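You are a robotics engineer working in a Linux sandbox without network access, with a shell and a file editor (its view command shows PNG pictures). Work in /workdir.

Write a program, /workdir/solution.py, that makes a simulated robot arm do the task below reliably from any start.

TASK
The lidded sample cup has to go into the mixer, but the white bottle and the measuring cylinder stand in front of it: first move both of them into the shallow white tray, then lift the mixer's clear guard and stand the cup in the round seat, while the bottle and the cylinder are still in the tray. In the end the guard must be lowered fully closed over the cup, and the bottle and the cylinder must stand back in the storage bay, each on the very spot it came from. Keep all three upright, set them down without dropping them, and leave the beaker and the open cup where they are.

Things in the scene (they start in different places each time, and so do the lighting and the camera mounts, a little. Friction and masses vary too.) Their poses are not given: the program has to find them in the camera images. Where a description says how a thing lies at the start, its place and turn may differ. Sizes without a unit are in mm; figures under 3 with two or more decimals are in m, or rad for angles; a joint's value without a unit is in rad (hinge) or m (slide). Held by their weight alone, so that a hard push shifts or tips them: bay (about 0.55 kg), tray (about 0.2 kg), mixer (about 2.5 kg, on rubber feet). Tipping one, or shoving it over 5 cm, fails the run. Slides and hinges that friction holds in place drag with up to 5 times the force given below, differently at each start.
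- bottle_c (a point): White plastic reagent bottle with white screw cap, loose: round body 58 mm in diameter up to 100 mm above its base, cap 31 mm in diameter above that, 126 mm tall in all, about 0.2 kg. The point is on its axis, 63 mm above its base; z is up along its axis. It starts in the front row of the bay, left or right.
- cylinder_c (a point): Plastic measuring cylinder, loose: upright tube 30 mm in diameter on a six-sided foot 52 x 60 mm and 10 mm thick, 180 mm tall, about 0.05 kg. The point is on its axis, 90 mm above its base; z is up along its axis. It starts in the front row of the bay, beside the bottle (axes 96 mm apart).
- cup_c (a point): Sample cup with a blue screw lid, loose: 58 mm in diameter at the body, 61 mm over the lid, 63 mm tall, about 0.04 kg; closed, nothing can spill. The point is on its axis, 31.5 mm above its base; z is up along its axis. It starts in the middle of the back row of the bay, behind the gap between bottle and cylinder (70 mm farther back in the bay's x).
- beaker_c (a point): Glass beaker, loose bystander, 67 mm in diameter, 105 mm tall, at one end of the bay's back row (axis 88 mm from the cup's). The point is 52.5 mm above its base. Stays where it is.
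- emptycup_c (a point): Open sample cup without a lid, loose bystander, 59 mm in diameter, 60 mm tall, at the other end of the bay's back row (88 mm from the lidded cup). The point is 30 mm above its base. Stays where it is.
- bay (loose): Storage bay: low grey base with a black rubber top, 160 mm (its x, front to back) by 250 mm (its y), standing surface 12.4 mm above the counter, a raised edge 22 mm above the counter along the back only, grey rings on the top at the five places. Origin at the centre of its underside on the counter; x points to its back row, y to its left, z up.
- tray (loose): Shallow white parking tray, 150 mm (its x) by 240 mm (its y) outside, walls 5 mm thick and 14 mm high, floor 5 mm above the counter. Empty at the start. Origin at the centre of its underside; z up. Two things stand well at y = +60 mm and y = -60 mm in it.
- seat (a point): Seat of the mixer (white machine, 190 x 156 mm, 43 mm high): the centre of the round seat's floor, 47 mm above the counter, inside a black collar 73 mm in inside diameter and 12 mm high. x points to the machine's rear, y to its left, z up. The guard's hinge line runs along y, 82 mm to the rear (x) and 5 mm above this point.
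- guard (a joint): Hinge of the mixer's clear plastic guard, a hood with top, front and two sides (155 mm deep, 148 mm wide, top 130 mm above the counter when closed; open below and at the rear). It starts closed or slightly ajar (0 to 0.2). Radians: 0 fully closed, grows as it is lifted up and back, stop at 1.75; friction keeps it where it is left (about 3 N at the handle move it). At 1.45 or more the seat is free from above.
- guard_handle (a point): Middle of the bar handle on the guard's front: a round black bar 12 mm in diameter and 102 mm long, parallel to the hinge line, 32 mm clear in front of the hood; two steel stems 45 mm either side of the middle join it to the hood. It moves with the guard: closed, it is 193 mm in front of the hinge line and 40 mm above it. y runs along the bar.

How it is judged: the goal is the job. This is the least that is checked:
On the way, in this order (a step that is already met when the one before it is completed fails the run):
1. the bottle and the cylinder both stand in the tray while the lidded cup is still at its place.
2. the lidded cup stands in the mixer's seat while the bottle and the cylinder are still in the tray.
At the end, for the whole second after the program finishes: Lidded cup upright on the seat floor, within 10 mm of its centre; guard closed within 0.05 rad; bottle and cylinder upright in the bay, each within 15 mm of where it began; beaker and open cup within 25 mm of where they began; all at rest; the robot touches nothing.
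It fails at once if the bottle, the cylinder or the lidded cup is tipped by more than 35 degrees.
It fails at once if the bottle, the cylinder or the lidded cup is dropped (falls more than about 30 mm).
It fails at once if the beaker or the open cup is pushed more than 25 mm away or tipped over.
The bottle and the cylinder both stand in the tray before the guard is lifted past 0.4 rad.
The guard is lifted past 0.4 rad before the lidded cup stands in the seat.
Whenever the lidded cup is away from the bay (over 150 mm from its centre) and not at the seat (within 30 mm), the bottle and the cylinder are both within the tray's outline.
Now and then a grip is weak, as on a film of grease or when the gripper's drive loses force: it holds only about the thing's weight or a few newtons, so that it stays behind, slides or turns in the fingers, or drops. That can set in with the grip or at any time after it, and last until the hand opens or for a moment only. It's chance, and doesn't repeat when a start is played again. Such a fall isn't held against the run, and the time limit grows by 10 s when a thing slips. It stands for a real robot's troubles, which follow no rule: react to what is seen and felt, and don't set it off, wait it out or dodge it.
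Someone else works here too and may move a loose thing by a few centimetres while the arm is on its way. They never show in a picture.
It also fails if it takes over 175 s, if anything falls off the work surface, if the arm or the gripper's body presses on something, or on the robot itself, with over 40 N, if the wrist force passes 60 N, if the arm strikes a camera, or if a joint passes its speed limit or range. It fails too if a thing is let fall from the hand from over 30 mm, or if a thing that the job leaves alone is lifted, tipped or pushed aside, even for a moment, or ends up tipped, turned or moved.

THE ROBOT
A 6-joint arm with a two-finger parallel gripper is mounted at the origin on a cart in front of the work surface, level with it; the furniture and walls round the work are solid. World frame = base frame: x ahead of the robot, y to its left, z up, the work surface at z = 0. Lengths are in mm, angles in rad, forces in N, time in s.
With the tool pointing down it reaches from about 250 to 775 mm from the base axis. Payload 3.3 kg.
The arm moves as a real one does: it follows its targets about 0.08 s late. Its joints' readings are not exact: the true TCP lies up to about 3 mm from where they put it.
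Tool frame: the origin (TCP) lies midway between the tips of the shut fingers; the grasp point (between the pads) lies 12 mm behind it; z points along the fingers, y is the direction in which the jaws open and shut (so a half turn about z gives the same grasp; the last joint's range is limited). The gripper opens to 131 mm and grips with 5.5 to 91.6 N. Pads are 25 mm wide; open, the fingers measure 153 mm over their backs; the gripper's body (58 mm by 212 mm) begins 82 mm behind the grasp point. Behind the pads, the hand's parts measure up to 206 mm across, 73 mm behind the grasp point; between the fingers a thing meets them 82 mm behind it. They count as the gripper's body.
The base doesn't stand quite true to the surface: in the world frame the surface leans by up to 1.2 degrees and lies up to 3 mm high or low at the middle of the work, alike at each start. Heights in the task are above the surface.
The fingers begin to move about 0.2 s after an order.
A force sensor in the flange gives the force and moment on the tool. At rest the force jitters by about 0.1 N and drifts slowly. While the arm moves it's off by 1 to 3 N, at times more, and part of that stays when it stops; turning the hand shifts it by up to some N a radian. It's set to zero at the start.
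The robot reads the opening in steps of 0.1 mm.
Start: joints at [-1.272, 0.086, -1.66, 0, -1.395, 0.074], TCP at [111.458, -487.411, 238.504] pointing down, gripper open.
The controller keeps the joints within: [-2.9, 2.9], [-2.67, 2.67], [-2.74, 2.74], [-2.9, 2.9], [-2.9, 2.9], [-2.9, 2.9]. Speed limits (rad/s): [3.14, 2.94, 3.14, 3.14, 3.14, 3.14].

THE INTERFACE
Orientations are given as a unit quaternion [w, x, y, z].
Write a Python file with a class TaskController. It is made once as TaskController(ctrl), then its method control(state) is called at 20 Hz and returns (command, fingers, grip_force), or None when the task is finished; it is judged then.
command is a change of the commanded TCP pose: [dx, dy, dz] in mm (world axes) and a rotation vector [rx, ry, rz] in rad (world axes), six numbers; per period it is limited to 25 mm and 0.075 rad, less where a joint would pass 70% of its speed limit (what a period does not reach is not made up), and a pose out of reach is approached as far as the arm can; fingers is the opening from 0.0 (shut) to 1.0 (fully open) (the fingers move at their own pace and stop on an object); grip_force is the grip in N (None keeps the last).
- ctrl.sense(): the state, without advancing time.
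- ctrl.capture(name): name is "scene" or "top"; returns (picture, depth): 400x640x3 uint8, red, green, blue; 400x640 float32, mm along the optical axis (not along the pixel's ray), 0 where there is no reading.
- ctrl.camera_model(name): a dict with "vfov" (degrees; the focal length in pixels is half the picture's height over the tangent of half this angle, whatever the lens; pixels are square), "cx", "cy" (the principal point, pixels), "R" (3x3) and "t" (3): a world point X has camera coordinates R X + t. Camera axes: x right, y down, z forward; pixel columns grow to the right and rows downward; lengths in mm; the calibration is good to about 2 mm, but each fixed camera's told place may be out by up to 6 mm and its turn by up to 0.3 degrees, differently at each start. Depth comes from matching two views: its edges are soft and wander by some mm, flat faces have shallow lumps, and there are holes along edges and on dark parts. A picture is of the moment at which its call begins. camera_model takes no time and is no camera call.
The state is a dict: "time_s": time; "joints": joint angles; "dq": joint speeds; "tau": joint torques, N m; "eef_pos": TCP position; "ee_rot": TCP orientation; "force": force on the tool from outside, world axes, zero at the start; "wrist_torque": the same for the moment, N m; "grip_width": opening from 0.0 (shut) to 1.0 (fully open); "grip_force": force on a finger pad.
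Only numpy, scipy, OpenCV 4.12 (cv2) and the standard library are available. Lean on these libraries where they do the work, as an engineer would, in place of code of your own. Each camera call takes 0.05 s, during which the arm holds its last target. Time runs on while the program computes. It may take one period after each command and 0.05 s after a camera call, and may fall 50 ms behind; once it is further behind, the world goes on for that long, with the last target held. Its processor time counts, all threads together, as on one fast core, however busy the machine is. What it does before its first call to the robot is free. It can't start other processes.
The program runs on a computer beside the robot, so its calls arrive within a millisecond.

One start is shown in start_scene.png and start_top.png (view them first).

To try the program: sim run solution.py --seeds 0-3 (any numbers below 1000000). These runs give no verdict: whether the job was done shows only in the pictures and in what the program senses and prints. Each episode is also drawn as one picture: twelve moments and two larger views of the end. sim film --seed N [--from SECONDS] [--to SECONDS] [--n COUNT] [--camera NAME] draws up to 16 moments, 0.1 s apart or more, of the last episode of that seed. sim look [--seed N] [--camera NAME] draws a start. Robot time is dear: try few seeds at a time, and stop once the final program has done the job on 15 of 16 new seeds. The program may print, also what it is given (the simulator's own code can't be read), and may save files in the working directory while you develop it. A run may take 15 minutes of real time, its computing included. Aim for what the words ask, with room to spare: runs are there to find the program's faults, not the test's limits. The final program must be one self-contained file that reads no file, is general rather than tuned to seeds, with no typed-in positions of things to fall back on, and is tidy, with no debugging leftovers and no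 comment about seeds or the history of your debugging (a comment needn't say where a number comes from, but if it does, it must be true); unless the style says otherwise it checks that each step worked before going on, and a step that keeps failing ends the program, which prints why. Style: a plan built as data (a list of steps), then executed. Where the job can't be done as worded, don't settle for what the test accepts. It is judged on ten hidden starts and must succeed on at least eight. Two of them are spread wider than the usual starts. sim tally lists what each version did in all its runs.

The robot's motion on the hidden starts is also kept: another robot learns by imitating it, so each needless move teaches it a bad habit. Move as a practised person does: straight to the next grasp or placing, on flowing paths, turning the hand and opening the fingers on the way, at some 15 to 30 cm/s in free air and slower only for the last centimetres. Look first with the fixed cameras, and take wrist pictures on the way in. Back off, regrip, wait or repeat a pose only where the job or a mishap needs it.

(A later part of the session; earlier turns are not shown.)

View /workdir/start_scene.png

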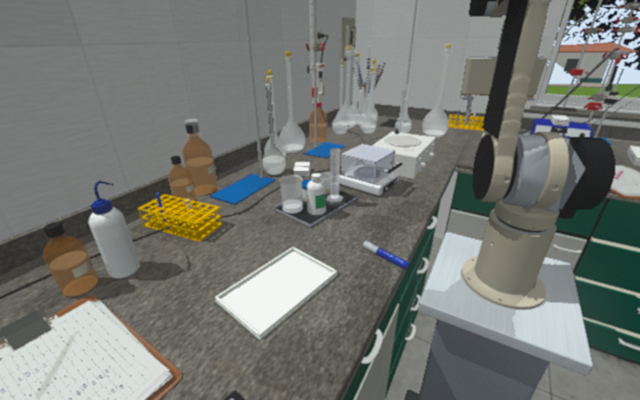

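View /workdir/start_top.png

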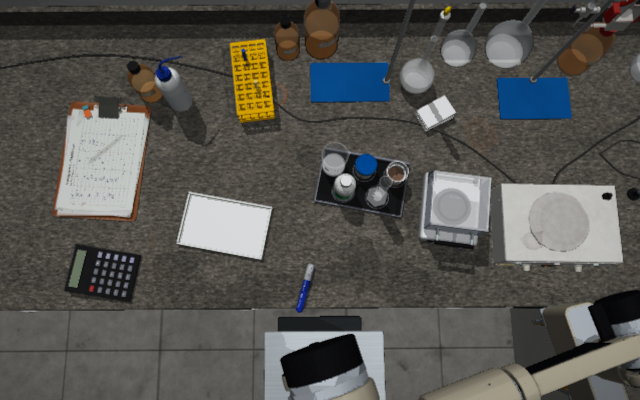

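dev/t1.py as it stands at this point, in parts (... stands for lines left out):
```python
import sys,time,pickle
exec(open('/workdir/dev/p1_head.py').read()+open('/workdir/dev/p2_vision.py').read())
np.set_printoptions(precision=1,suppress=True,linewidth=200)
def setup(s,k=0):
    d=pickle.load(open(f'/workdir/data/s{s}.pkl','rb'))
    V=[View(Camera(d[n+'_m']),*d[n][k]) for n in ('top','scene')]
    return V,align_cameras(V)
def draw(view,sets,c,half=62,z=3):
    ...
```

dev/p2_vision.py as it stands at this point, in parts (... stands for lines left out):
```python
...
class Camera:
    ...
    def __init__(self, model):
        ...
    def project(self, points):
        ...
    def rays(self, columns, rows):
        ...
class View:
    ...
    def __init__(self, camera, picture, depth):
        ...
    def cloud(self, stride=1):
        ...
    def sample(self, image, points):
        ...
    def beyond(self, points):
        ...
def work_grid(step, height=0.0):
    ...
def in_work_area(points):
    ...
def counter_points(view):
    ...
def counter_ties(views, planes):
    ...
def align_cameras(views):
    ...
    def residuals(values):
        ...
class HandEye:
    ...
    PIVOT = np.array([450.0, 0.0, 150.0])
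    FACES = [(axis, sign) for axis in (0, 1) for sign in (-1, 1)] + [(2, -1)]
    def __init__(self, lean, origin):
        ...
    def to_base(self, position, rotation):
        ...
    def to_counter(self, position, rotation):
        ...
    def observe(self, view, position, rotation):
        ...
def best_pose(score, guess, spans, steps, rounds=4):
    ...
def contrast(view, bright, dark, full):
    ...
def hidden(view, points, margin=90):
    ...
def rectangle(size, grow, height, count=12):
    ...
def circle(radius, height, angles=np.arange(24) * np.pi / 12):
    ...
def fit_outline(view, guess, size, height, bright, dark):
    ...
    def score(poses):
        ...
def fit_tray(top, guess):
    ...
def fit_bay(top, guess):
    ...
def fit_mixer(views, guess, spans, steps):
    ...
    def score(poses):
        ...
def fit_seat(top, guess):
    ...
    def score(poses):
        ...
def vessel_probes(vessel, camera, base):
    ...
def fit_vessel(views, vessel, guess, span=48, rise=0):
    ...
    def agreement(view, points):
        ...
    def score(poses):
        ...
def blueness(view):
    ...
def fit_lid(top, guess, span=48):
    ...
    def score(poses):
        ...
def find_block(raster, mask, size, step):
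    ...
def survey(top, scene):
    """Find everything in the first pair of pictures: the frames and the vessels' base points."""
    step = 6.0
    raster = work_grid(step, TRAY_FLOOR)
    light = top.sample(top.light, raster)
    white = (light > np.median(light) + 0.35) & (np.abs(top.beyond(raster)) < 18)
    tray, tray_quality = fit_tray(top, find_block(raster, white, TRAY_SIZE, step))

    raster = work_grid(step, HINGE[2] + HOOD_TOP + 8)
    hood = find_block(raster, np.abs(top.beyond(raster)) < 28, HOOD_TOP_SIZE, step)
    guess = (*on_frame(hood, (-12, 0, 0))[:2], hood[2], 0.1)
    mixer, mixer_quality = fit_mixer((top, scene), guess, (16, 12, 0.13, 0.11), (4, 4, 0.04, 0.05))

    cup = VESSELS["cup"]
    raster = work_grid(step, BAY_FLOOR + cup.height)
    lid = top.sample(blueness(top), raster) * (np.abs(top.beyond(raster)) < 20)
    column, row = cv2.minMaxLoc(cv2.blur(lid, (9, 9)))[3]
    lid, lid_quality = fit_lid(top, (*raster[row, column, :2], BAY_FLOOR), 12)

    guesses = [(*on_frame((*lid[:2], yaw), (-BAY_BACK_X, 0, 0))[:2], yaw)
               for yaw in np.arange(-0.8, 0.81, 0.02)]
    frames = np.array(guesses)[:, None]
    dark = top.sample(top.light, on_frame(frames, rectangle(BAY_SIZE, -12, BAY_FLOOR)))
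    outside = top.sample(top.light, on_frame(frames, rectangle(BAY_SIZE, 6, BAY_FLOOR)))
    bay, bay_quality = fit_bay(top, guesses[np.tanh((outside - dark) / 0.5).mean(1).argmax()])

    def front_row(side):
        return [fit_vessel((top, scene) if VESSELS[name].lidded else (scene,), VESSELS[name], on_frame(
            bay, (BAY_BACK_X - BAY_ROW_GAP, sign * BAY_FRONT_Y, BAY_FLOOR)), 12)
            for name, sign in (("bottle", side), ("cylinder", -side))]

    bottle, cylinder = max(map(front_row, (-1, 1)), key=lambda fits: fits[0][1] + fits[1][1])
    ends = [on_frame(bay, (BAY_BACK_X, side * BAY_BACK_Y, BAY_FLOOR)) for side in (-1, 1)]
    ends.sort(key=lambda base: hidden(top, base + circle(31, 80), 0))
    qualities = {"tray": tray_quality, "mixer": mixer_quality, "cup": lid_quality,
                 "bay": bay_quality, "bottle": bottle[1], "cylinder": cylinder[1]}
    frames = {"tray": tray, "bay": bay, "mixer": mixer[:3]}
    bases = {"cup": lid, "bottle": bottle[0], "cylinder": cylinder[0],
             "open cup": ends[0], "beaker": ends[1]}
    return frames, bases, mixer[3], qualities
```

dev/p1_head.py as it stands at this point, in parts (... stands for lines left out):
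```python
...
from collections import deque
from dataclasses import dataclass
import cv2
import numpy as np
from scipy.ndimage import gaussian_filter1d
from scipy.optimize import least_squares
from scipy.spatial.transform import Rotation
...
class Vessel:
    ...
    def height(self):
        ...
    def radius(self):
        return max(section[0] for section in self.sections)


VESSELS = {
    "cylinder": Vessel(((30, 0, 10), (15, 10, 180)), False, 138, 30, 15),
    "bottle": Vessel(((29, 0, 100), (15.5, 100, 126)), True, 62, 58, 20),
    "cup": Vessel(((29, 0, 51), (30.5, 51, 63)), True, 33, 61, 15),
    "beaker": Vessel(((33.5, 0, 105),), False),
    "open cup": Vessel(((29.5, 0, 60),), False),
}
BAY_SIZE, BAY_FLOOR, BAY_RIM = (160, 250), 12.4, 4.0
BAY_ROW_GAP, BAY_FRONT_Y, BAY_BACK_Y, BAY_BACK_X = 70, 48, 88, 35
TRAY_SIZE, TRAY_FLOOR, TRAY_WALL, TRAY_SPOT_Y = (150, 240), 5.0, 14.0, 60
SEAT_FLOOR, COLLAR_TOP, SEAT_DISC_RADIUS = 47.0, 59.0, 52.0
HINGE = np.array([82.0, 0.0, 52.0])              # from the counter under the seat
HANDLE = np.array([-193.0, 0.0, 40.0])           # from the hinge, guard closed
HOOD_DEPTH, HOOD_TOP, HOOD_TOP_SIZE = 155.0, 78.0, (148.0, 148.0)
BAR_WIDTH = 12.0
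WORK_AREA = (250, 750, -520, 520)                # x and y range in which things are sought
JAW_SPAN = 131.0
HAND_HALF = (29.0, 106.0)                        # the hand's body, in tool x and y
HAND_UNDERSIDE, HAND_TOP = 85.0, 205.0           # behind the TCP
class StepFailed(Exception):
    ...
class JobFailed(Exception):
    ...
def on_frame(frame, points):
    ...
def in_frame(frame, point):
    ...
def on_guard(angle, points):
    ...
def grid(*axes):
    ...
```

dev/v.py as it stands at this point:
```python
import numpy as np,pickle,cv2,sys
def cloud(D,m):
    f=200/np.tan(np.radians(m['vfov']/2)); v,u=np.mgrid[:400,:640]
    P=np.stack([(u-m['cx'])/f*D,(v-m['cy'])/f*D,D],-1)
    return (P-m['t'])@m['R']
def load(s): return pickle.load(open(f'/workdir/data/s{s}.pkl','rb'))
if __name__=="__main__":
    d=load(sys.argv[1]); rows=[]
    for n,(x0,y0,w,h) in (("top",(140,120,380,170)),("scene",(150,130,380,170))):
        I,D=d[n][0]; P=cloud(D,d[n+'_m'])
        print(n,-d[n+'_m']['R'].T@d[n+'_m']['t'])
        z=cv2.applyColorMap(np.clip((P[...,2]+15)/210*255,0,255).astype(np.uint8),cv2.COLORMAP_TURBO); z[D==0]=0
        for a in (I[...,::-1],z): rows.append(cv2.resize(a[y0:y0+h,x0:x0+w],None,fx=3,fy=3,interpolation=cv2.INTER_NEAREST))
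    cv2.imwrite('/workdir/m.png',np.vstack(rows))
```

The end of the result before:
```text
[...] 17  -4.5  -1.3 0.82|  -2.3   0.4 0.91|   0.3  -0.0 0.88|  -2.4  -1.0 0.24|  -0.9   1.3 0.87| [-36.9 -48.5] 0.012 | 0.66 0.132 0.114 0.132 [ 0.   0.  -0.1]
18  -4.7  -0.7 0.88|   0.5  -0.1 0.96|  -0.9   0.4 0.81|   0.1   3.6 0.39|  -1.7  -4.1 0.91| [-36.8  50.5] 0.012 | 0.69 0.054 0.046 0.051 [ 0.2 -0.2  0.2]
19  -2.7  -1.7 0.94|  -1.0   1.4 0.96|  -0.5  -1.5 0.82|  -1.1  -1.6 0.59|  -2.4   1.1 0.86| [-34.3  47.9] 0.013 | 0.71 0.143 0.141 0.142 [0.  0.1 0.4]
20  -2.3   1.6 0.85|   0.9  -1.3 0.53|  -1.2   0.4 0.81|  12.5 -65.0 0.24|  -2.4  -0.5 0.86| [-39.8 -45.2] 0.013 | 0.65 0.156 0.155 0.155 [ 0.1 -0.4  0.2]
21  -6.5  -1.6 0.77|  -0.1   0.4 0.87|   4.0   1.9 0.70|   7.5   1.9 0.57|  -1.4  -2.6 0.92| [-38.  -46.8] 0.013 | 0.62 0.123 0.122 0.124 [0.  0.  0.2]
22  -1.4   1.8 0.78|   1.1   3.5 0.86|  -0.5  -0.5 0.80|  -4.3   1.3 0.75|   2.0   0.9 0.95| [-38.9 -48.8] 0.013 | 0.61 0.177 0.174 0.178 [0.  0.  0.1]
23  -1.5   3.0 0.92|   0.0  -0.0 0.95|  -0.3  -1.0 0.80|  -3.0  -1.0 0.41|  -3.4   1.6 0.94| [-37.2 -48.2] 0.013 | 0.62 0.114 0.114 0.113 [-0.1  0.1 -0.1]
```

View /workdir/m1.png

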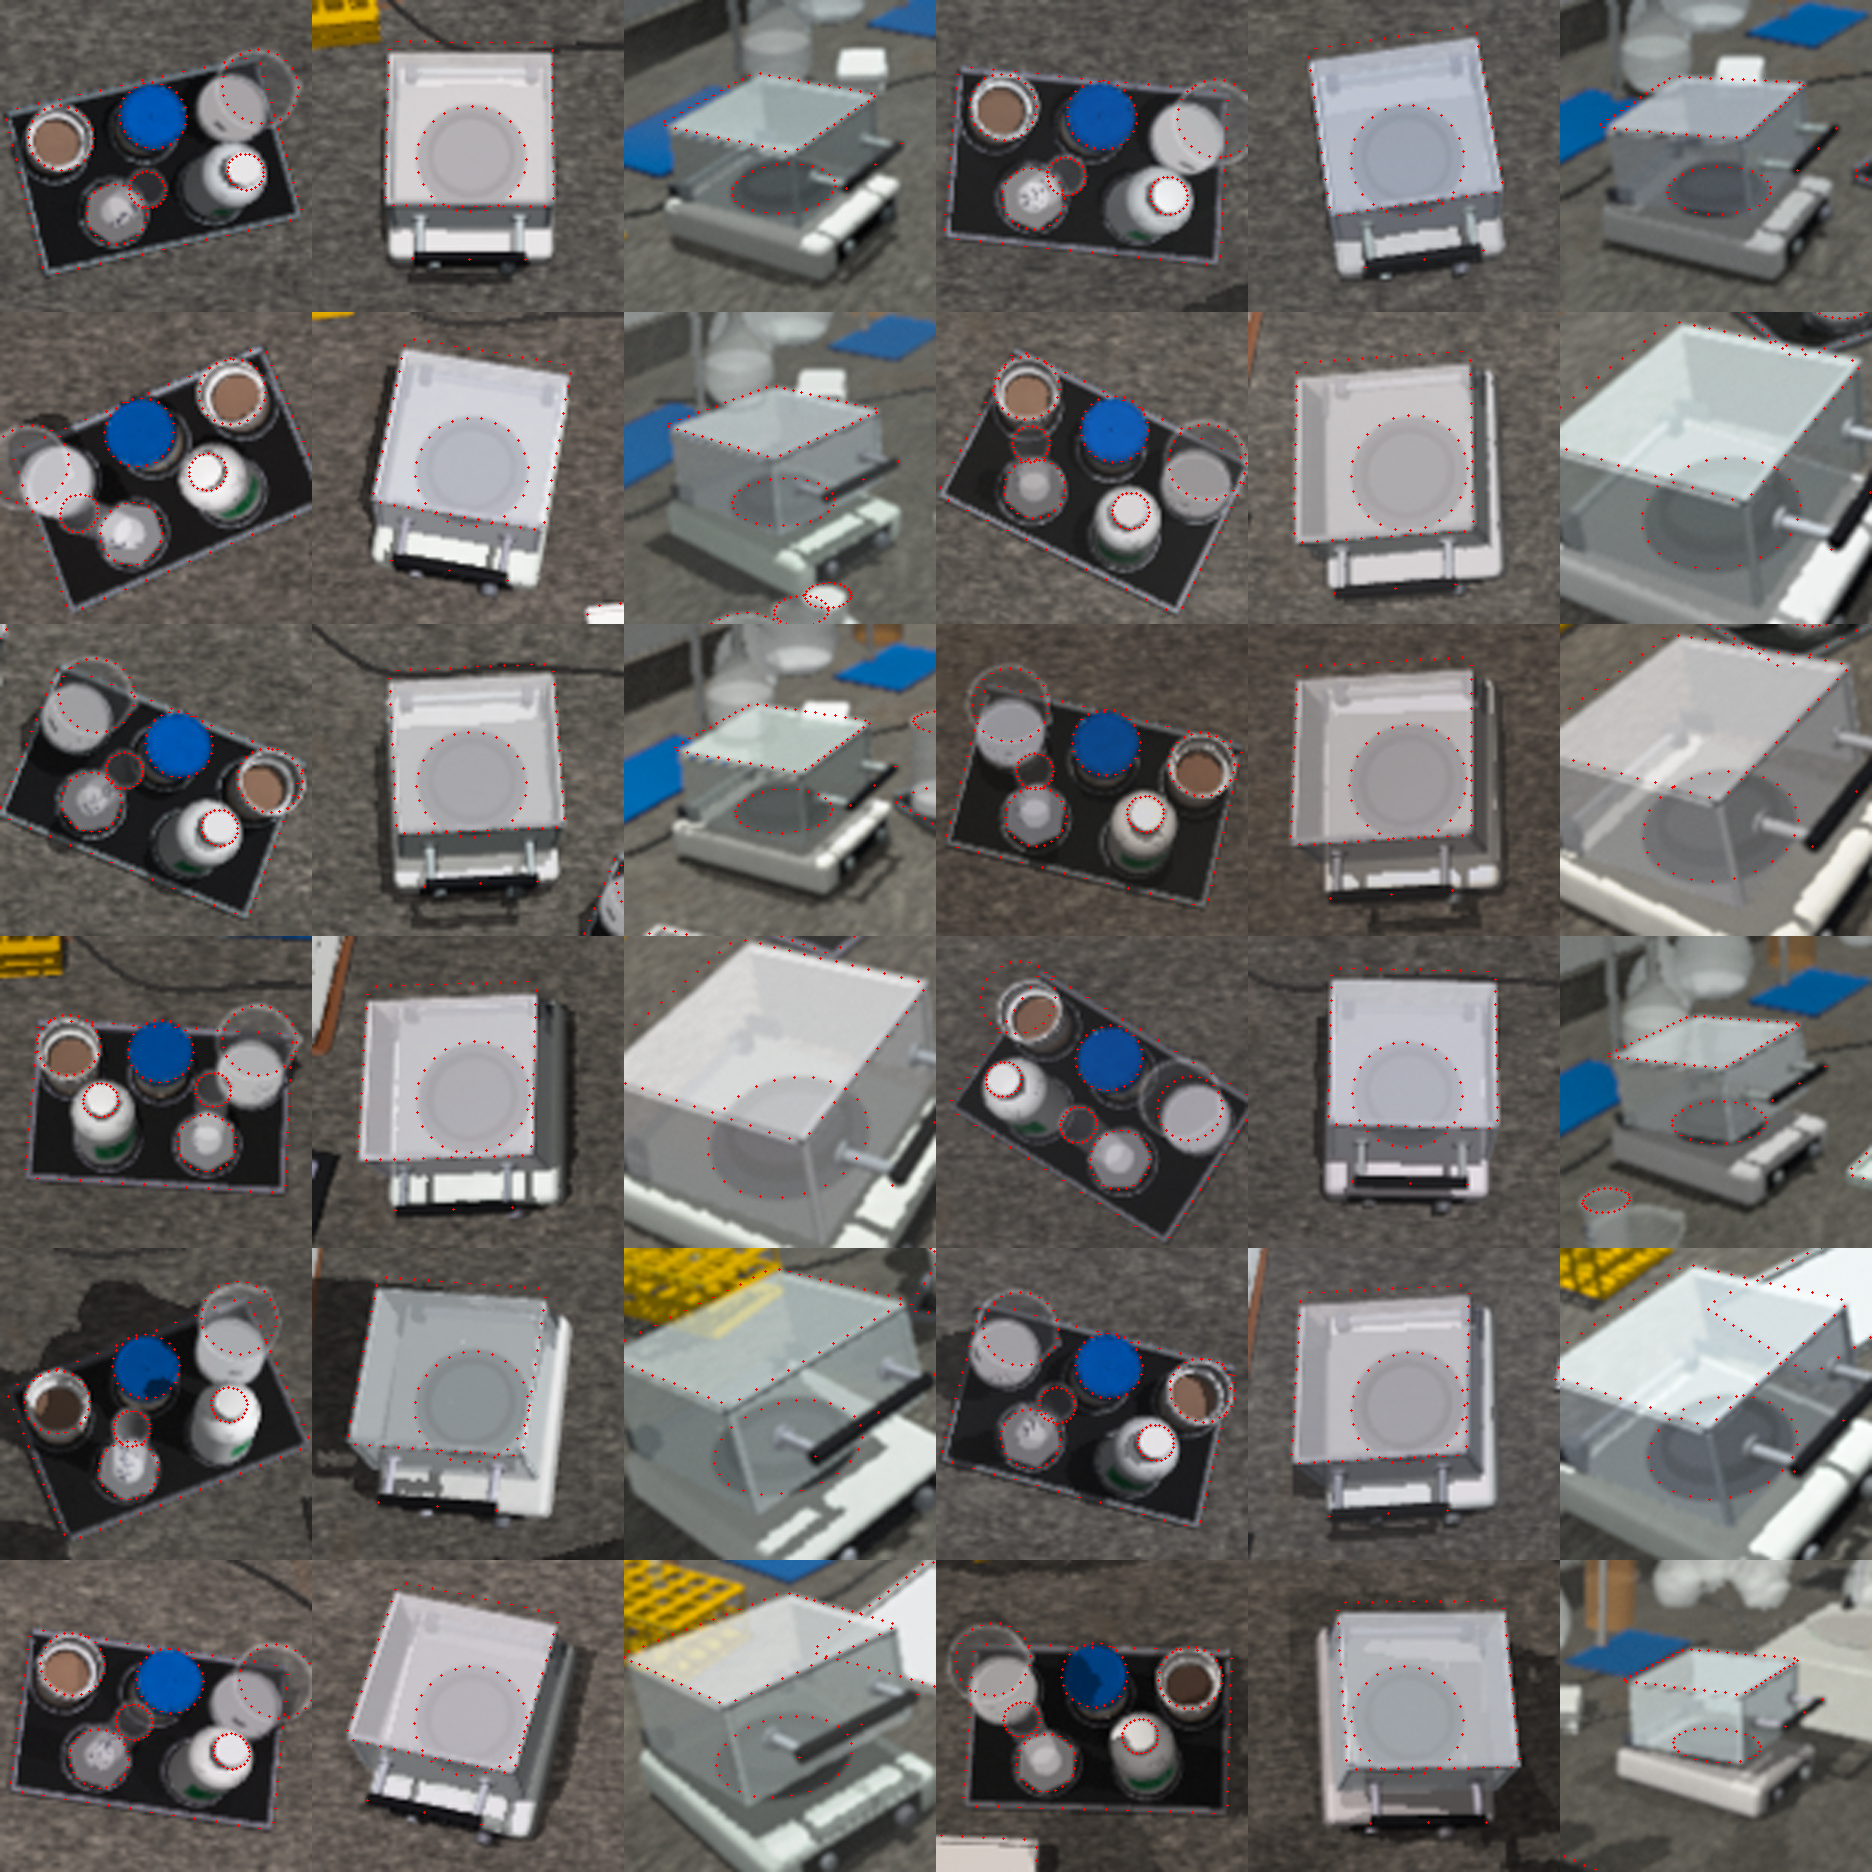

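```bash
cd /workdir/dev; python3 - <<'E'
t=open('p2_vision.py').read()
t=t.replace('''    ends.sort(key=lambda base: hidden(top, base + circle(31, 80), 0))\n''','')
t=t.replace('''"open cup": ends[0], "beaker": ends[1]}''','''"right bystander": ends[0], "left bystander": ends[1]}''')
open('p2_vision.py','w').write(t)
t=open('p1_head.py').read()
t=t.replace('''    "beaker": Vessel(((33.5, 0, 105),), False),
    "open cup": Vessel(((29.5, 0, 60),), False),
''','''    # The beaker and the open cup are both given the room that the beaker needs.
    "left bystander": Vessel(((33.5, 0, 105),), False),
    "right bystander": Vessel(((33.5, 0, 105),), False),
''')
open('p1_head.py','w').write(t)
E
cat > p3_motion.py <<'E'
# ---------------------------------------------------------------- paths
# A hand pose is (x, y, z, yaw, tilt about x, tilt about y); with no tilt the tool points down.

PERIOD = 0.05
TOP_SPEED, ACCELERATION, CORNER_ACCELERATION = 280.0, 700.0, 1200.0
POSE_SCALE = np.array([1, 1, 1, 230, 230, 230])     # mm of path that a unit of each counts for
CORNER = 20.0                                       # corners are rounded over about this length


def tool_rotation(pose):
    return (Rotation.from_rotvec([pose[4], pose[5], 0])
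            * Rotation.from_euler("xz", [np.pi, pose[3]]))


def ease(share):
    share = np.clip(share, 0, 1)
    return share * share * (3 - 2 * share)


def hand_discs(opening, held=None):
    """The hand from above as discs (tool x, tool y, radius, underside above the TCP)."""
    discs = [(0, y, 32, HAND_UNDERSIDE) for y in np.linspace(-80, 80, 5)]
    discs += [(x, y, 7, 0) for x in (-6, 6) for y in (-opening / 2 - 6, opening / 2 + 6)]
    if held:
        discs.append((0, 0, held.radius, -held.tip_height))
    return np.array(discs, "f4")


def gaps(poses, discs, obstacles):
    """The level gap from each disc of the hand to each obstacle, for a stack of poses.

    An obstacle is a rounded block (x, y, yaw, half length, half width, rounding, top).
    """
    centres = on_frame(poses[..., None, [0, 1, 3]], discs)[..., None, :]
    x, y = centres[..., 0] - obstacles[:, 0], centres[..., 1] - obstacles[:, 1]
    cos, sin = np.cos(obstacles[:, 2]), np.sin(obstacles[:, 2])
    along = np.maximum(np.abs(cos * x + sin * y) - obstacles[:, 3], 0)
    across = np.maximum(np.abs(cos * y - sin * x) - obstacles[:, 4], 0)
    return np.sqrt(along ** 2 + across ** 2) - obstacles[:, 5] - discs[:, 2, None]


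def wrist_allows(position, yaws):
    """Whether the last joint stays well within its range at these yaws."""
    return np.abs(np.arctan2(position[1], position[0]) - yaws) < 2.5


def roomy_pose(position, yaw_now, discs, obstacles):
    """The hand pose at a position that leaves room round the hand with the least turning."""
    yaws = yaw_now + np.arange(-30, 31) * 0.1
    poses = grid(*position[:, None], yaws[wrist_allows(position, yaws)], [0], [0])
    beside = position[2] + discs[:, 3, None] < obstacles[:, 6] + 10
    room = np.where(beside, gaps(poses, discs, obstacles), np.inf).min((1, 2))
    return poses[(np.minimum(room, 24) - 3 * np.abs(poses[:, 3] - yaw_now)).argmax()]


def taut(along, heights):
    """The lowest line over the heights that sags nowhere."""
    hull = []
    for point in zip(along, heights):
        while len(hull) > 1 and ((hull[-1][1] - hull[-2][1]) * (point[0] - hull[-2][0])
                                 <= (point[1] - hull[-2][1]) * (hull[-1][0] - hull[-2][0])):
            hull.pop()
        hull.append(point)
    return np.interp(along, *zip(*hull))


def crossing(start, end, discs, obstacles, climb_cost):
    """Poses along the best bow from start to end, no lower than they are, clear of obstacles."""
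    share = np.linspace(0, 1, 28)[:, None]
    chord = end[:2] - start[:2]
    length = np.linalg.norm(chord)
    bows = np.array([0, 0.15, 0.3, 0.5, 0.75]) * min(length + 60, 420)
    pulls = grid((1 / 3, 0), bows)
    pulls = pulls[:, :1] * chord, pulls[:, 1:] * (-1, 0)
    first, second = start[:2] + pulls[0] + pulls[1], end[:2] - pulls[0] + pulls[1]
    first, second = (points[:, None] for points in
                     (np.repeat(first, len(first), 0), np.tile(second, (len(second), 1))))
    curves = ((1 - share) ** 3 * start[:2] + 3 * (1 - share) ** 2 * share * first
              + 3 * (1 - share) * share ** 2 * second + share ** 3 * end[:2])
    nearest_end = np.minimum(start, end)[0]
    curves = curves[(curves[..., 0].min(1) > min(290, nearest_end - 1))]
    along = np.cumsum(np.linalg.norm(np.diff(curves, axis=1, prepend=curves[:, :1]), axis=2)
                      + 1e-3, axis=1)
    total = along[:, -1:]
    poses = start + ease(along / total)[..., None] * (end - start)
    poses[..., :2] = curves
    margin = np.minimum(8 + 0.25 * np.minimum(along, total - along), 28)
    near = gaps(poses.astype("f4"), discs, obstacles) < margin[..., None, None]
    heights = np.where(near, obstacles[:, 6] + 25 - discs[:, 3, None], 0).max((2, 3))
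    heights[:, [0, -1]] = np.maximum(heights[:, [0, -1]], (start[2], end[2]))
    best = (total[:, 0] + climb_cost * heights.max(1)).argmin()
    heights = np.maximum.reduce([np.r_[heights[best, 0], heights[best, :-1]], heights[best],
                                 np.r_[heights[best, 1:], heights[best, -1]]])
    poses[best, :, 2] = taut(along[best], heights)
    return poses[best]


class Path:
    """Waypoints joined into one smooth motion that slows in corners and near its ends."""

    def __init__(self, waypoints, top_speed=TOP_SPEED, landing=(20, 5), corner=CORNER):
        """landing: the speed at the end, and how much faster the hand is per mm before it."""
        waypoints = np.array(waypoints)
        along = np.r_[0, np.cumsum(self.lengths(waypoints) + 1e-6)]
        stations = np.linspace(0, along[-1], int(along[-1] / 2) + 4)
        poses = np.stack([np.interp(stations, along, values) for values in waypoints.T], 1)
        pad = int(4 * corner / 2) + 1
        poses = np.pad(poses, ((pad, pad), (0, 0)), "reflect", reflect_type="odd")
        self.poses = gaussian_filter1d(poses, corner / 2, axis=0)[pad:-pad]
        lengths = self.lengths(self.poses) + 1e-6
        along = np.r_[0, np.cumsum(lengths)]
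        self.remaining = along[-1] - along
        heading = np.gradient(self.poses[:, :3], along, axis=0)
        bend = np.linalg.norm(np.gradient(heading, along, axis=0), axis=1) + 1e-9
        speed = np.minimum(np.sqrt(CORNER_ACCELERATION / bend), top_speed)
        speed = np.minimum(speed, landing[0] + landing[1] * self.remaining)
        speed[0] = 10
        for order, reach in ((slice(None), along), (slice(None, None, -1), self.remaining[::-1])):
            gain = 2 * ACCELERATION * reach
            speed[order] = np.sqrt(np.minimum.accumulate(speed[order] ** 2 - gain) + gain)
        self.times = np.r_[0, np.cumsum(2 * lengths / (speed[1:] + speed[:-1]))]
        self.duration = self.times[-1]

    @staticmethod
    def lengths(poses):
        steps = np.diff(poses, axis=0) * POSE_SCALE
        return (np.linalg.norm(steps[:, :3], axis=1) ** 4
                + np.linalg.norm(steps[:, 3:], axis=1) ** 4) ** 0.25

    def at(self, time):
        return np.array([np.interp(time, self.times, values) for values in self.poses.T])

    def time_within(self, distance, height=np.inf):
        """When the hand comes within a level distance, and a height, of the path's end."""
        offsets = self.poses - self.poses[-1]
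        outside = (np.hypot(offsets[:, 0], offsets[:, 1]) > distance) | (offsets[:, 2] > height)
        return self.times[outside].max(initial=0)

    def time_away(self, distance):
        """When the hand first is a level distance from the path's start."""
        offsets = self.poses - self.poses[0]
        return self.times[np.hypot(offsets[:, 0], offsets[:, 1]) > distance].min(
            initial=self.duration / 2)


E
cat > p4_world.py <<'E'
# ---------------------------------------------------------------- what is known of the scene

class World:
    """The frames of tray, bay and mixer, the guard's angle and the base points of the vessels."""

    def __init__(self, top, scene):
        self.frames, self.bases, self.guard, qualities = survey(top, scene)
        missing = [name for name, quality in qualities.items() if quality < 0.3]
        if missing:
            raise JobFailed("cannot find the " + " or the ".join(missing))
        bay = self.frames["bay"]
        self.homes = {name: in_frame(bay, self.bases[name]) for name in ("bottle", "cylinder")}
        left = self.homes["bottle"][1] > 0
        self.parking = {"bottle": 1 if left else -1, "cylinder": -1 if left else 1}

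    def spot(self, name, place):
        """Where the base of a vessel goes in a place."""
        if place == "tray":
            return on_frame(self.frames["tray"], (0, self.parking[name] * TRAY_SPOT_Y, TRAY_FLOOR))
        if place == "bay":
            return on_frame(self.frames["bay"], self.homes[name])
        return on_frame(self.frames["mixer"], (0, 0, SEAT_FLOOR))

    def stands_in(self, name, place):
        base = self.bases[name]
        if place == "tray":
            room = np.divide(TRAY_SIZE, 2) - 5 - VESSELS[name].radius + 4
            return bool((np.abs(in_frame(self.frames["tray"], base)[:2]) < room).all())
        offset = base - self.spot(name, place)
        return np.hypot(*offset[:2]) < 10 and abs(offset[2]) < 7

    def handle(self, angle):
        return on_frame(self.frames["mixer"], on_guard(angle, HANDLE))

    def obstacles(self, leave_out=()):
        """The things as rounded blocks, as gaps() takes them."""
        def block(frame, low, high, half_width, top):
            middle = on_frame(frame, ((low + high) / 2, 0, 0))
            return (*middle[:2], frame[2], (high - low) / 2, half_width, 0, top)

        mixer = self.frames["mixer"]
        hood = on_guard(self.guard, grid((-HOOD_DEPTH, 0.0), [0], (0, HOOD_TOP)))
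        bar = on_guard(self.guard, HANDLE)
        blocks = {"mixer": [block(mixer, -105, 95, 78, COLLAR_TOP)],
                  "guard": [block(mixer, hood[:, 0].min(), hood[:, 0].max(), 74, hood[:, 2].max()),
                            block(mixer, bar[0] - 6, bar[0] + 6, 51, bar[2] + 6)]}
        for name, base in self.bases.items():
            blocks[name] = [(*base[:2], 0, 0, 0, radius, base[2] + high)
                            for radius, _, high in VESSELS[name].sections]
        return np.array([row for name, rows in blocks.items() if name not in leave_out
                         for row in rows], "f4")

    def update_frame(self, view, name):
        """Follow the tray or the bay if it has been moved, with the vessels standing on it."""
        frame = self.frames[name]
        size = TRAY_SIZE if name == "tray" else BAY_SIZE
        if hidden(view, on_frame(frame, rectangle(size, 0, 12))) > 0.4:
            return
        found, quality = (fit_tray if name == "tray" else fit_bay)(view, frame)
        if quality > 0.35 and np.linalg.norm((found - frame) * (1, 1, 100)) > 7:
            for vessel, base in self.bases.items():
                local = in_frame(frame, base)
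                if (np.abs(local[:2]) < np.divide(size, 2)).all():
                    self.bases[vessel] = on_frame(found, local)
            self.frames[name] = found

    def update_vessel(self, view, name):
        """Follow a vessel if it has been moved. Returns whether it was seen."""
        base, from_top = self.bases[name], view.camera.axes[2, 2] < -0.8
        if name == "cup":
            if not from_top:
                return False
            found, quality = fit_lid(view, base)
        elif name == "cylinder" and from_top:
            return False
        else:
            found, quality = fit_vessel([view], VESSELS[name], base)
        if quality > 0.6 and np.linalg.norm(found - base) > 6:
            self.bases[name] = found
        return quality > 0.6

    def update(self, view, name):
        if name in VESSELS:
            self.update_vessel(view, name)
        elif name in ("tray", "bay"):
            self.update_frame(view, name)


E
cat > p5_ctrl.py <<'E'
# ---------------------------------------------------------------- the plan

GUARD_OPEN, GUARD_SHUT = 1.62, 0.0

PLAN = [
    ("move", "cylinder", "tray"),
    ("move", "bottle", "tray"),
    ("swing_guard", GUARD_OPEN),
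    ("move", "cup", "seat"),
    ("swing_guard", GUARD_SHUT),
    ("move", "bottle", "bay"),
    ("move", "cylinder", "bay"),
    ("withdraw",),
]
ATTEMPTS = 4
HANDLE_TILT, HANDLE_DEPTH, HANDLE_OPENING, HANDLE_FORCE = 0.25, 16.0, 36.0, 30.0
FINGER_ROOM = 30.0


class TaskController:
    """Runs PLAN. Its skills are generators that yield once a period."""

    def __init__(self, ctrl):
        self.ctrl = ctrl
        self.state = ctrl.sense()
        self.cameras = {name: Camera(ctrl.camera_model(name)) for name in ("top", "scene")}
        self.opening, self.grip_force = JAW_SPAN, None
        self.forces = deque(maxlen=4)
        self.clear_above = 0.0
        self.job = self.run_plan()

    def control(self, state):
        self.state = state
        self.forces.append(state["force"])
        try:
            next(self.job)
        except StopIteration:
            return None
        except JobFailed as reason:
            print("Stopped:", reason)
            return None
        self.slack *= 0.7
        position, rotation = self.hand_eye.to_base(self.pose[:3], tool_rotation(self.pose))
        step = position + self.slack - self.sent[0]
        turn = (rotation * self.sent[1].inv()).as_rotvec()
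        step *= min(1, 24 / (np.linalg.norm(step) + 1e-9))
        turn *= min(1, 0.072 / (np.linalg.norm(turn) + 1e-9))
        self.sent = self.sent[0] + step, Rotation.from_rotvec(turn) * self.sent[1]
        return np.r_[step, turn], self.opening / JAW_SPAN, self.grip_force

    def run_plan(self):
        self.first_look()
        for skill, *arguments in PLAN:
            label = " ".join(map(str, (skill, *arguments)))
            for _ in range(ATTEMPTS):
                try:
                    yield from getattr(self, skill)(*arguments)
                    break
                except StepFailed as reason:
                    print(f"{label}: {reason}")
            else:
                raise JobFailed(f"'{label}' failed {ATTEMPTS} times")

    # ------------------------------------------------------------ senses

    def reported_pose(self):
        return self.state["eef_pos"], Rotation.from_quat(self.state["ee_rot"], scalar_first=True)

    def tcp(self):
        return self.hand_eye.to_counter(*self.reported_pose())[0]

    def width(self):
        return self.state["grip_width"] * JAW_SPAN

    def capture(self, camera):
        self.state = self.ctrl.sense()
        return View(self.cameras[camera], *self.ctrl.capture(camera))

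    def first_look(self):
        views = self.capture("top"), self.capture("scene")
        self.hand_eye = HandEye(*align_cameras(views))
        self.world = World(*views)
        self.sent = self.reported_pose()
        position, rotation = self.hand_eye.to_counter(*self.sent)
        heading, pointing = rotation.apply([[1, 0, 0], [0, 0, 1]])
        self.pose = np.r_[position, np.arctan2(heading[1], heading[0]), pointing[1], -pointing[0]]
        self.slack = np.zeros(3)

    def look(self, camera, *names):
        """Take a picture; refine the hand-eye calibration and the places of the named things."""
        view = self.capture(camera)
        before = self.hand_eye.to_base(self.pose[:3], Rotation.identity())[0]
        self.hand_eye.observe(view, *self.reported_pose())
        self.slack += before - self.hand_eye.to_base(self.pose[:3], Rotation.identity())[0]
        for name in names:
            self.world.update(view, name)
        return view

    # ------------------------------------------------------------ motions

    def wait(self, seconds):
        for _ in range(round(seconds / PERIOD)):
            yield

    def follow(self, path, looks=(), opening=None, interrupt=None):
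        """Run along a path, taking looks (time, camera, names) on the way.

        Returns False, at once, if interrupt() turns true.
        """
        looks, time, look_due = deque(sorted(looks)), 0.0, False
        opens_at = path.time_away(25)
        while time < path.duration:
            # The arm holds its target during a picture; the steps either side make up for it.
            if look_due:
                _, camera, names = looks.popleft()
                self.look(camera, *names)
                time, look_due = time + 1.5 * PERIOD, False
            else:
                look_due = bool(looks) and time + 2 * PERIOD >= looks[0][0]
                time += 1.5 * PERIOD if look_due else PERIOD
            if interrupt and interrupt():
                return False
            if opening and time > opens_at:
                self.opening = opening
            self.pose = path.at(time)
            yield
        return True

    def route(self, goal, hover, held=None, opening=None, **timing):
        """A path that rises clear, crosses, and comes down on goal from hover above it."""
        start = self.pose.copy()
        back = -tool_rotation(start).apply((0, 0, 1))
        start[:3] += back * max(self.clear_above - start[2], 0)
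        end = goal.copy()
        end[:3] -= tool_rotation(goal).apply((0, 0, hover))
        discs = hand_discs(max(self.opening, opening or 0), held and VESSELS[held])
        over = crossing(start, end, discs, self.world.obstacles([held]), 5 if held else 1.2)
        return Path([self.pose, start, *over, end, goal], **timing)

    def reach(self, aim, hover, opening, name):
        """Bring the open hand to the pose aim(), watching the named thing on the way."""
        for _ in range(ATTEMPTS):
            goal = aim()
            path = self.route(goal, hover, opening=opening)
            looks = [(path.time_within(190), "top", (name,)),
                     (path.time_within(120), "scene", ()),
                     (path.time_within(15, hover + 5), "scene", (name,))]
            if (yield from self.follow(path, looks, opening,
                                       lambda: np.linalg.norm(aim()[:3] - goal[:3]) > 4)):
                self.clear_above = goal[2] + hover
                return
            self.clear_above = 0
        raise StepFailed(f"the {name} keeps moving")

    def grip(self, width, force):
        """Shut the fingers; returns whether they stopped on something of this width."""
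        self.opening, self.grip_force = 0.0, force
        yield from self.wait(0.25)
        for _ in range(25):
            before = self.width()
            yield
            if abs(before - self.width()) < 0.3 and self.state["grip_force"] > 0.5 * force:
                break
        return abs(self.width() - width) < 4

    def release(self, opening, *names):
        self.opening = opening
        yield
        self.look("top", *names)
        for _ in range(20):
            yield
            if self.width() > opening - 10:
                break

    # ------------------------------------------------------------ skills

    def move(self, name, place):
        """Pick a vessel up and stand it in a place."""
        vessel, world = VESSELS[name], self.world
        opening = vessel.grip_width + FINGER_ROOM
        lift = np.array([0, 0, vessel.tip_height])
        yaw = self.pose[3]

        def aim():
            return roomy_pose(world.bases[name] + lift, yaw, hand_discs(opening),
                              world.obstacles([name]))

        yield from self.reach(aim, vessel.height - vessel.tip_height + 35, opening, name)
        if not (yield from self.grip(vessel.grip_width, vessel.grip_force)):
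            yield from self.release(opening)
            raise StepFailed("nothing of the right size between the fingers")
        held_width = self.width()
        self.clear_above = self.pose[2] + 55
        goal = roomy_pose(world.spot(name, place) + lift + (0, 0, 3), self.pose[3],
                          hand_discs(opening), world.obstacles([name, "mixer"]))
        path = self.route(goal, 50, held=name, top_speed=250, landing=(14, 3.5))
        looks = [(path.time_within(190), "top", (place,)), (path.time_within(15, 45), "scene", ())]
        if not (yield from self.follow(path, looks, None, lambda: self.width() < held_width - 5)):
            raise JobFailed("lost it")
        rest = np.mean(self.forces, 0)
        for _ in range(18):
            if self.state["force"][2] - rest[2] > 2.5:
                break
            self.pose[2] -= 0.6
            yield
        self.pose[2] = self.tcp()[2]
        world.bases[name] = world.spot(name, place)
        self.clear_above = world.bases[name][2] + vessel.height + 30
        yield from self.release(opening, "tray", "bay")

    def handle_pose(self, angle, yaw_now):
        """The hand on the bar: jaws across it, leaning back from the hood."""
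        yaw = self.world.frames["mixer"][2]
        bar = self.world.handle(angle)
        yaws = yaw + np.array([-0.5, 0.5]) * np.pi
        yaws = yaws[wrist_allows(bar, yaws)]
        pose = np.r_[bar, yaws[np.abs(yaws - yaw_now).argmin()],
                     HANDLE_TILT * np.sin(yaw), -HANDLE_TILT * np.cos(yaw)]
        pose[:3] += tool_rotation(pose).apply((0, 0, HANDLE_DEPTH))
        return pose

    def swing_guard(self, target):
        world, yaw = self.world, self.pose[3]
        yield from self.reach(lambda: self.handle_pose(world.guard, yaw), 50, HANDLE_OPENING, "guard")
        yield from self.wait(0.1)
        rest = self.state["force"]
        if not (yield from self.grip(BAR_WIDTH, HANDLE_FORCE)):
            yield from self.release(HANDLE_OPENING)
            raise StepFailed("missed the handle")
        yaw, start = self.pose[3], world.guard
        angles = np.linspace(start, target, 30)
        path = Path([self.handle_pose(angle, yaw) for angle in angles], 170, (12, 3), corner=3)
        give = np.zeros(3)
        for time in np.arange(PERIOD, path.duration + PERIOD, PERIOD):
            pose = path.at(time)
            world.guard = np.interp(time, path.times, np.linspace(start, target, len(path.times)))
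            tangent = world.handle(world.guard + 0.01) - world.handle(world.guard)
            tangent /= np.linalg.norm(tangent)
            force = self.state["force"] - rest
            across = force - tangent * (force @ tangent)
            give += 0.03 * across * max(0, 1 - 3 / (np.linalg.norm(across) + 1e-9))
            self.pose = pose + np.r_[give, 0, 0, 0]
            self.note = (world.guard, force @ tangent, across, give.copy())
            if self.width() < BAR_WIDTH - 4:
                raise JobFailed("lost handle")
            if target < start and world.guard < 0.06 and force @ tangent > 22:
                break
            yield
        self.note = None
        self.clear_above = self.pose[2] + 50
        yield from self.release(HANDLE_OPENING, "tray", "bay")

    def withdraw(self):
        goal = self.pose.copy()
        goal[2] = self.clear_above + 20
        yield from self.follow(Path([self.pose, goal], landing=(40, 8)))
        yield from self.wait(0.2)
E
cat > wrap.py <<'E'

import pickle, time as _t, os
_Base = TaskController
class TaskController(_Base):
    def __init__(s, ctrl):
        s.L=[]; s.pics=[]; s.note=None; s.ev=[]
        s.models={n:ctrl.camera_model(n) for n in ("top","scene")}
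        super().__init__(ctrl)
    def capture(s,cam):
        v=super().capture(cam); s.pics.append((cam,s.state,v.picture,v.raw_depth)); return v
    def look(s,cam,*names):
        w=s.world; b={k:np.array(v) for k,v in {**w.frames,**w.bases}.items()}
        r=super().look(cam,*names)
        for k,v in {**w.frames,**w.bases}.items():
            if np.abs(v-b[k]).max()>1.5: print('   [%.1f] %s saw %s moved'%(s.state['time_s'],cam,k),(v-b[k]).round(2))
        s.ev.append((s.state['time_s'],cam,names,s.hand_eye.correction.copy()))
        return r
    def control(s,st):
        t0=_t.process_time()
        try: c=super().control(st)
        except Exception:
            import traceback; print(traceback.format_exc()); c=None
        s.L.append(dict(st=st,pose=s.pose.copy(),tcp=s.hand_eye.to_counter(st['eef_pos'],Rotation.identity())[0],sent=s.sent[0],op=s.opening,note=s.note,cpu=_t.process_time()-t0,guard=s.world.guard))
        if c is None:
            s.capture('top'); s.capture('scene')
            n=len(os.listdir('/workdir/runs')); print('   log',n,'handeye',(s.hand_eye.correction*[1,1,1,1e3,1e3,1e3]).round(1))
            pickle.dump(dict(L=s.L,pics=s.pics,ev=s.ev,models=s.models,frames=s.world.frames,bases=s.world.bases),open(f'/workdir/runs/r{n}_{os.getpid()}.pkl','wb'))
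        return c
E
cat > build.sh <<'E'
cd /workdir/dev; cat p1_head.py p2_vision.py p3_motion.py p4_world.py p5_ctrl.py > ../solution.py; cat ../solution.py wrap.py > logged.py
E
cat > fake.py <<'E'
"""Offline dry run: ideal arm, still pictures."""
import sys,pickle; sys.path.insert(0,'/workdir')
from solution import *
import solution, time
class C:
    def __init__(s,seed):
        s.d=pickle.load(open(f'/workdir/data/s{seed}.pkl','rb')); s.st=dict(s.d['s'])
    def sense(s): return s.st
    def camera_model(s,n): return s.d[n+'_m']
    def capture(s,n): s.st=dict(s.st,time_s=s.st['time_s']+.05); return s.d[n][0]
def run(seed):
    c=C(seed); T=TaskController(c); P=[]; mx=0
    World.update=lambda *a,**k:True; HandEye.observe=lambda *a:None
    T.verify=lambda *a,**k:iter(()); T.carried_base=lambda *a:None; T.inspect=lambda *a:iter(())
    while 1:
        t=time.process_time(); r=T.control(c.st)
        if P: mx=max(mx,time.process_time()-t)
        if r is None: break
        w=r[1]*131; g=0; f=np.zeros(3); p=T.pose
        if w==0:
            if c.st['grip_force']: w=c.st['grip_width']*131
            else:
                n=min(('cup','bottle','cylinder'),key=lambda n:np.linalg.norm(T.world.bases[n][:2]-p[:2])); w=12 if abs(p[4])+abs(p[5])>.1 else VESSELS[n].grip_width
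            g=T.grip_force
            if w==12 and p[2]<76: f[2]=10*(76-p[2])
            if w>12:
                v=[v for v in VESSELS.values() if abs(v.grip_width-w)<.1][0]
                fl=min([(np.linalg.norm(T.world.frames[k][:2]-p[:2]),z) for k,z in (('tray',5),('bay',12.4),('mixer',47))])[1]
                f[2]=max(0,8*(fl+v.tip_height-p[2]))
        c.st=dict(c.st,time_s=c.st['time_s']+.05,eef_pos=T.sent[0],ee_rot=T.sent[1].as_quat(scalar_first=True),grip_width=w/131,grip_force=g,force=f)
        P.append(np.r_[c.st['time_s'],T.pose,g])
    return np.array(P),T,mx
if __name__=="__main__":
    ims=[]
    for seed in map(int,sys.argv[1:]):
        P,T,mx=run(seed); j6=np.arctan2(P[:,2],P[:,1])-P[:,4]
        print(seed,'T %.1f cpu %.3f j6 %.2f turn %.1f rmin %d rmax %d zmax %d'%(P[-1,0],mx,abs(j6).max(),abs(np.diff(P[:,4])).sum(),np.hypot(P[:,1],P[:,2]).min(),np.hypot(P[:,1],P[:,2]).max(),P[:,3].max()))
        v=View(T.cameras['top'],*C(seed).capture('top')); x,y=np.mgrid[800:200:-1.5,520:-520:-1.5]
        I=v.sample(v.picture,np.stack([x,y,0*x+30],-1))[...,::-1].copy(); S=np.zeros((240,I.shape[1],3),'u1'); W=np.zeros((160,I.shape[1],3),'u1')
        sp=np.r_[0,np.linalg.norm(np.diff(P[:,1:4],axis=0),axis=1)/np.diff(P[:,0])]
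        for p,s in zip(P,sp):
            col=(0,0,255) if p[7] else (0,255,0)
            cv2.circle(I,(int((520-p[2])/1.5),int((800-p[1])/1.5)),1,col,-1); cv2.circle(S,(int((520-p[2])/1.5),int(240-p[3]/1.5)),1,col,-1); cv2.circle(W,(int(p[0]*12),int(159-s/2.5)),1,col,-1)
        ims.append(np.vstack([I,S,W]))
    cv2.imwrite('/workdir/m.png',np.vstack([np.hstack(ims[i:i+3]) for i in range(0,len(ims),3)]))
E
mkdir -p ../runs; sh build.sh; OMP_NUM_THREADS=1 python3 fake.py 0 2 3 5 8 14
```

View /workdir/m.png

```text
0 T 45.6 cpu 0.007 j6 2.52 turn 6.1 rmin 326 rmax 694 zmax 275
2 T 45.0 cpu 0.007 j6 2.58 turn 6.3 rmin 388 rmax 693 zmax 274
3 T 51.0 cpu 0.007 j6 2.45 turn 6.3 rmin 256 rmax 674 zmax 275
5 T 42.9 cpu 0.006 j6 2.41 turn 5.8 rmin 358 rmax 688 zmax 275
8 T 44.3 cpu 0.006 j6 1.98 turn 5.9 rmin 425 rmax 738 zmax 274
14 T 47.8 cpu 0.006 j6 2.16 turn 6.3 rmin 232 rmax 716 zmax 275
```

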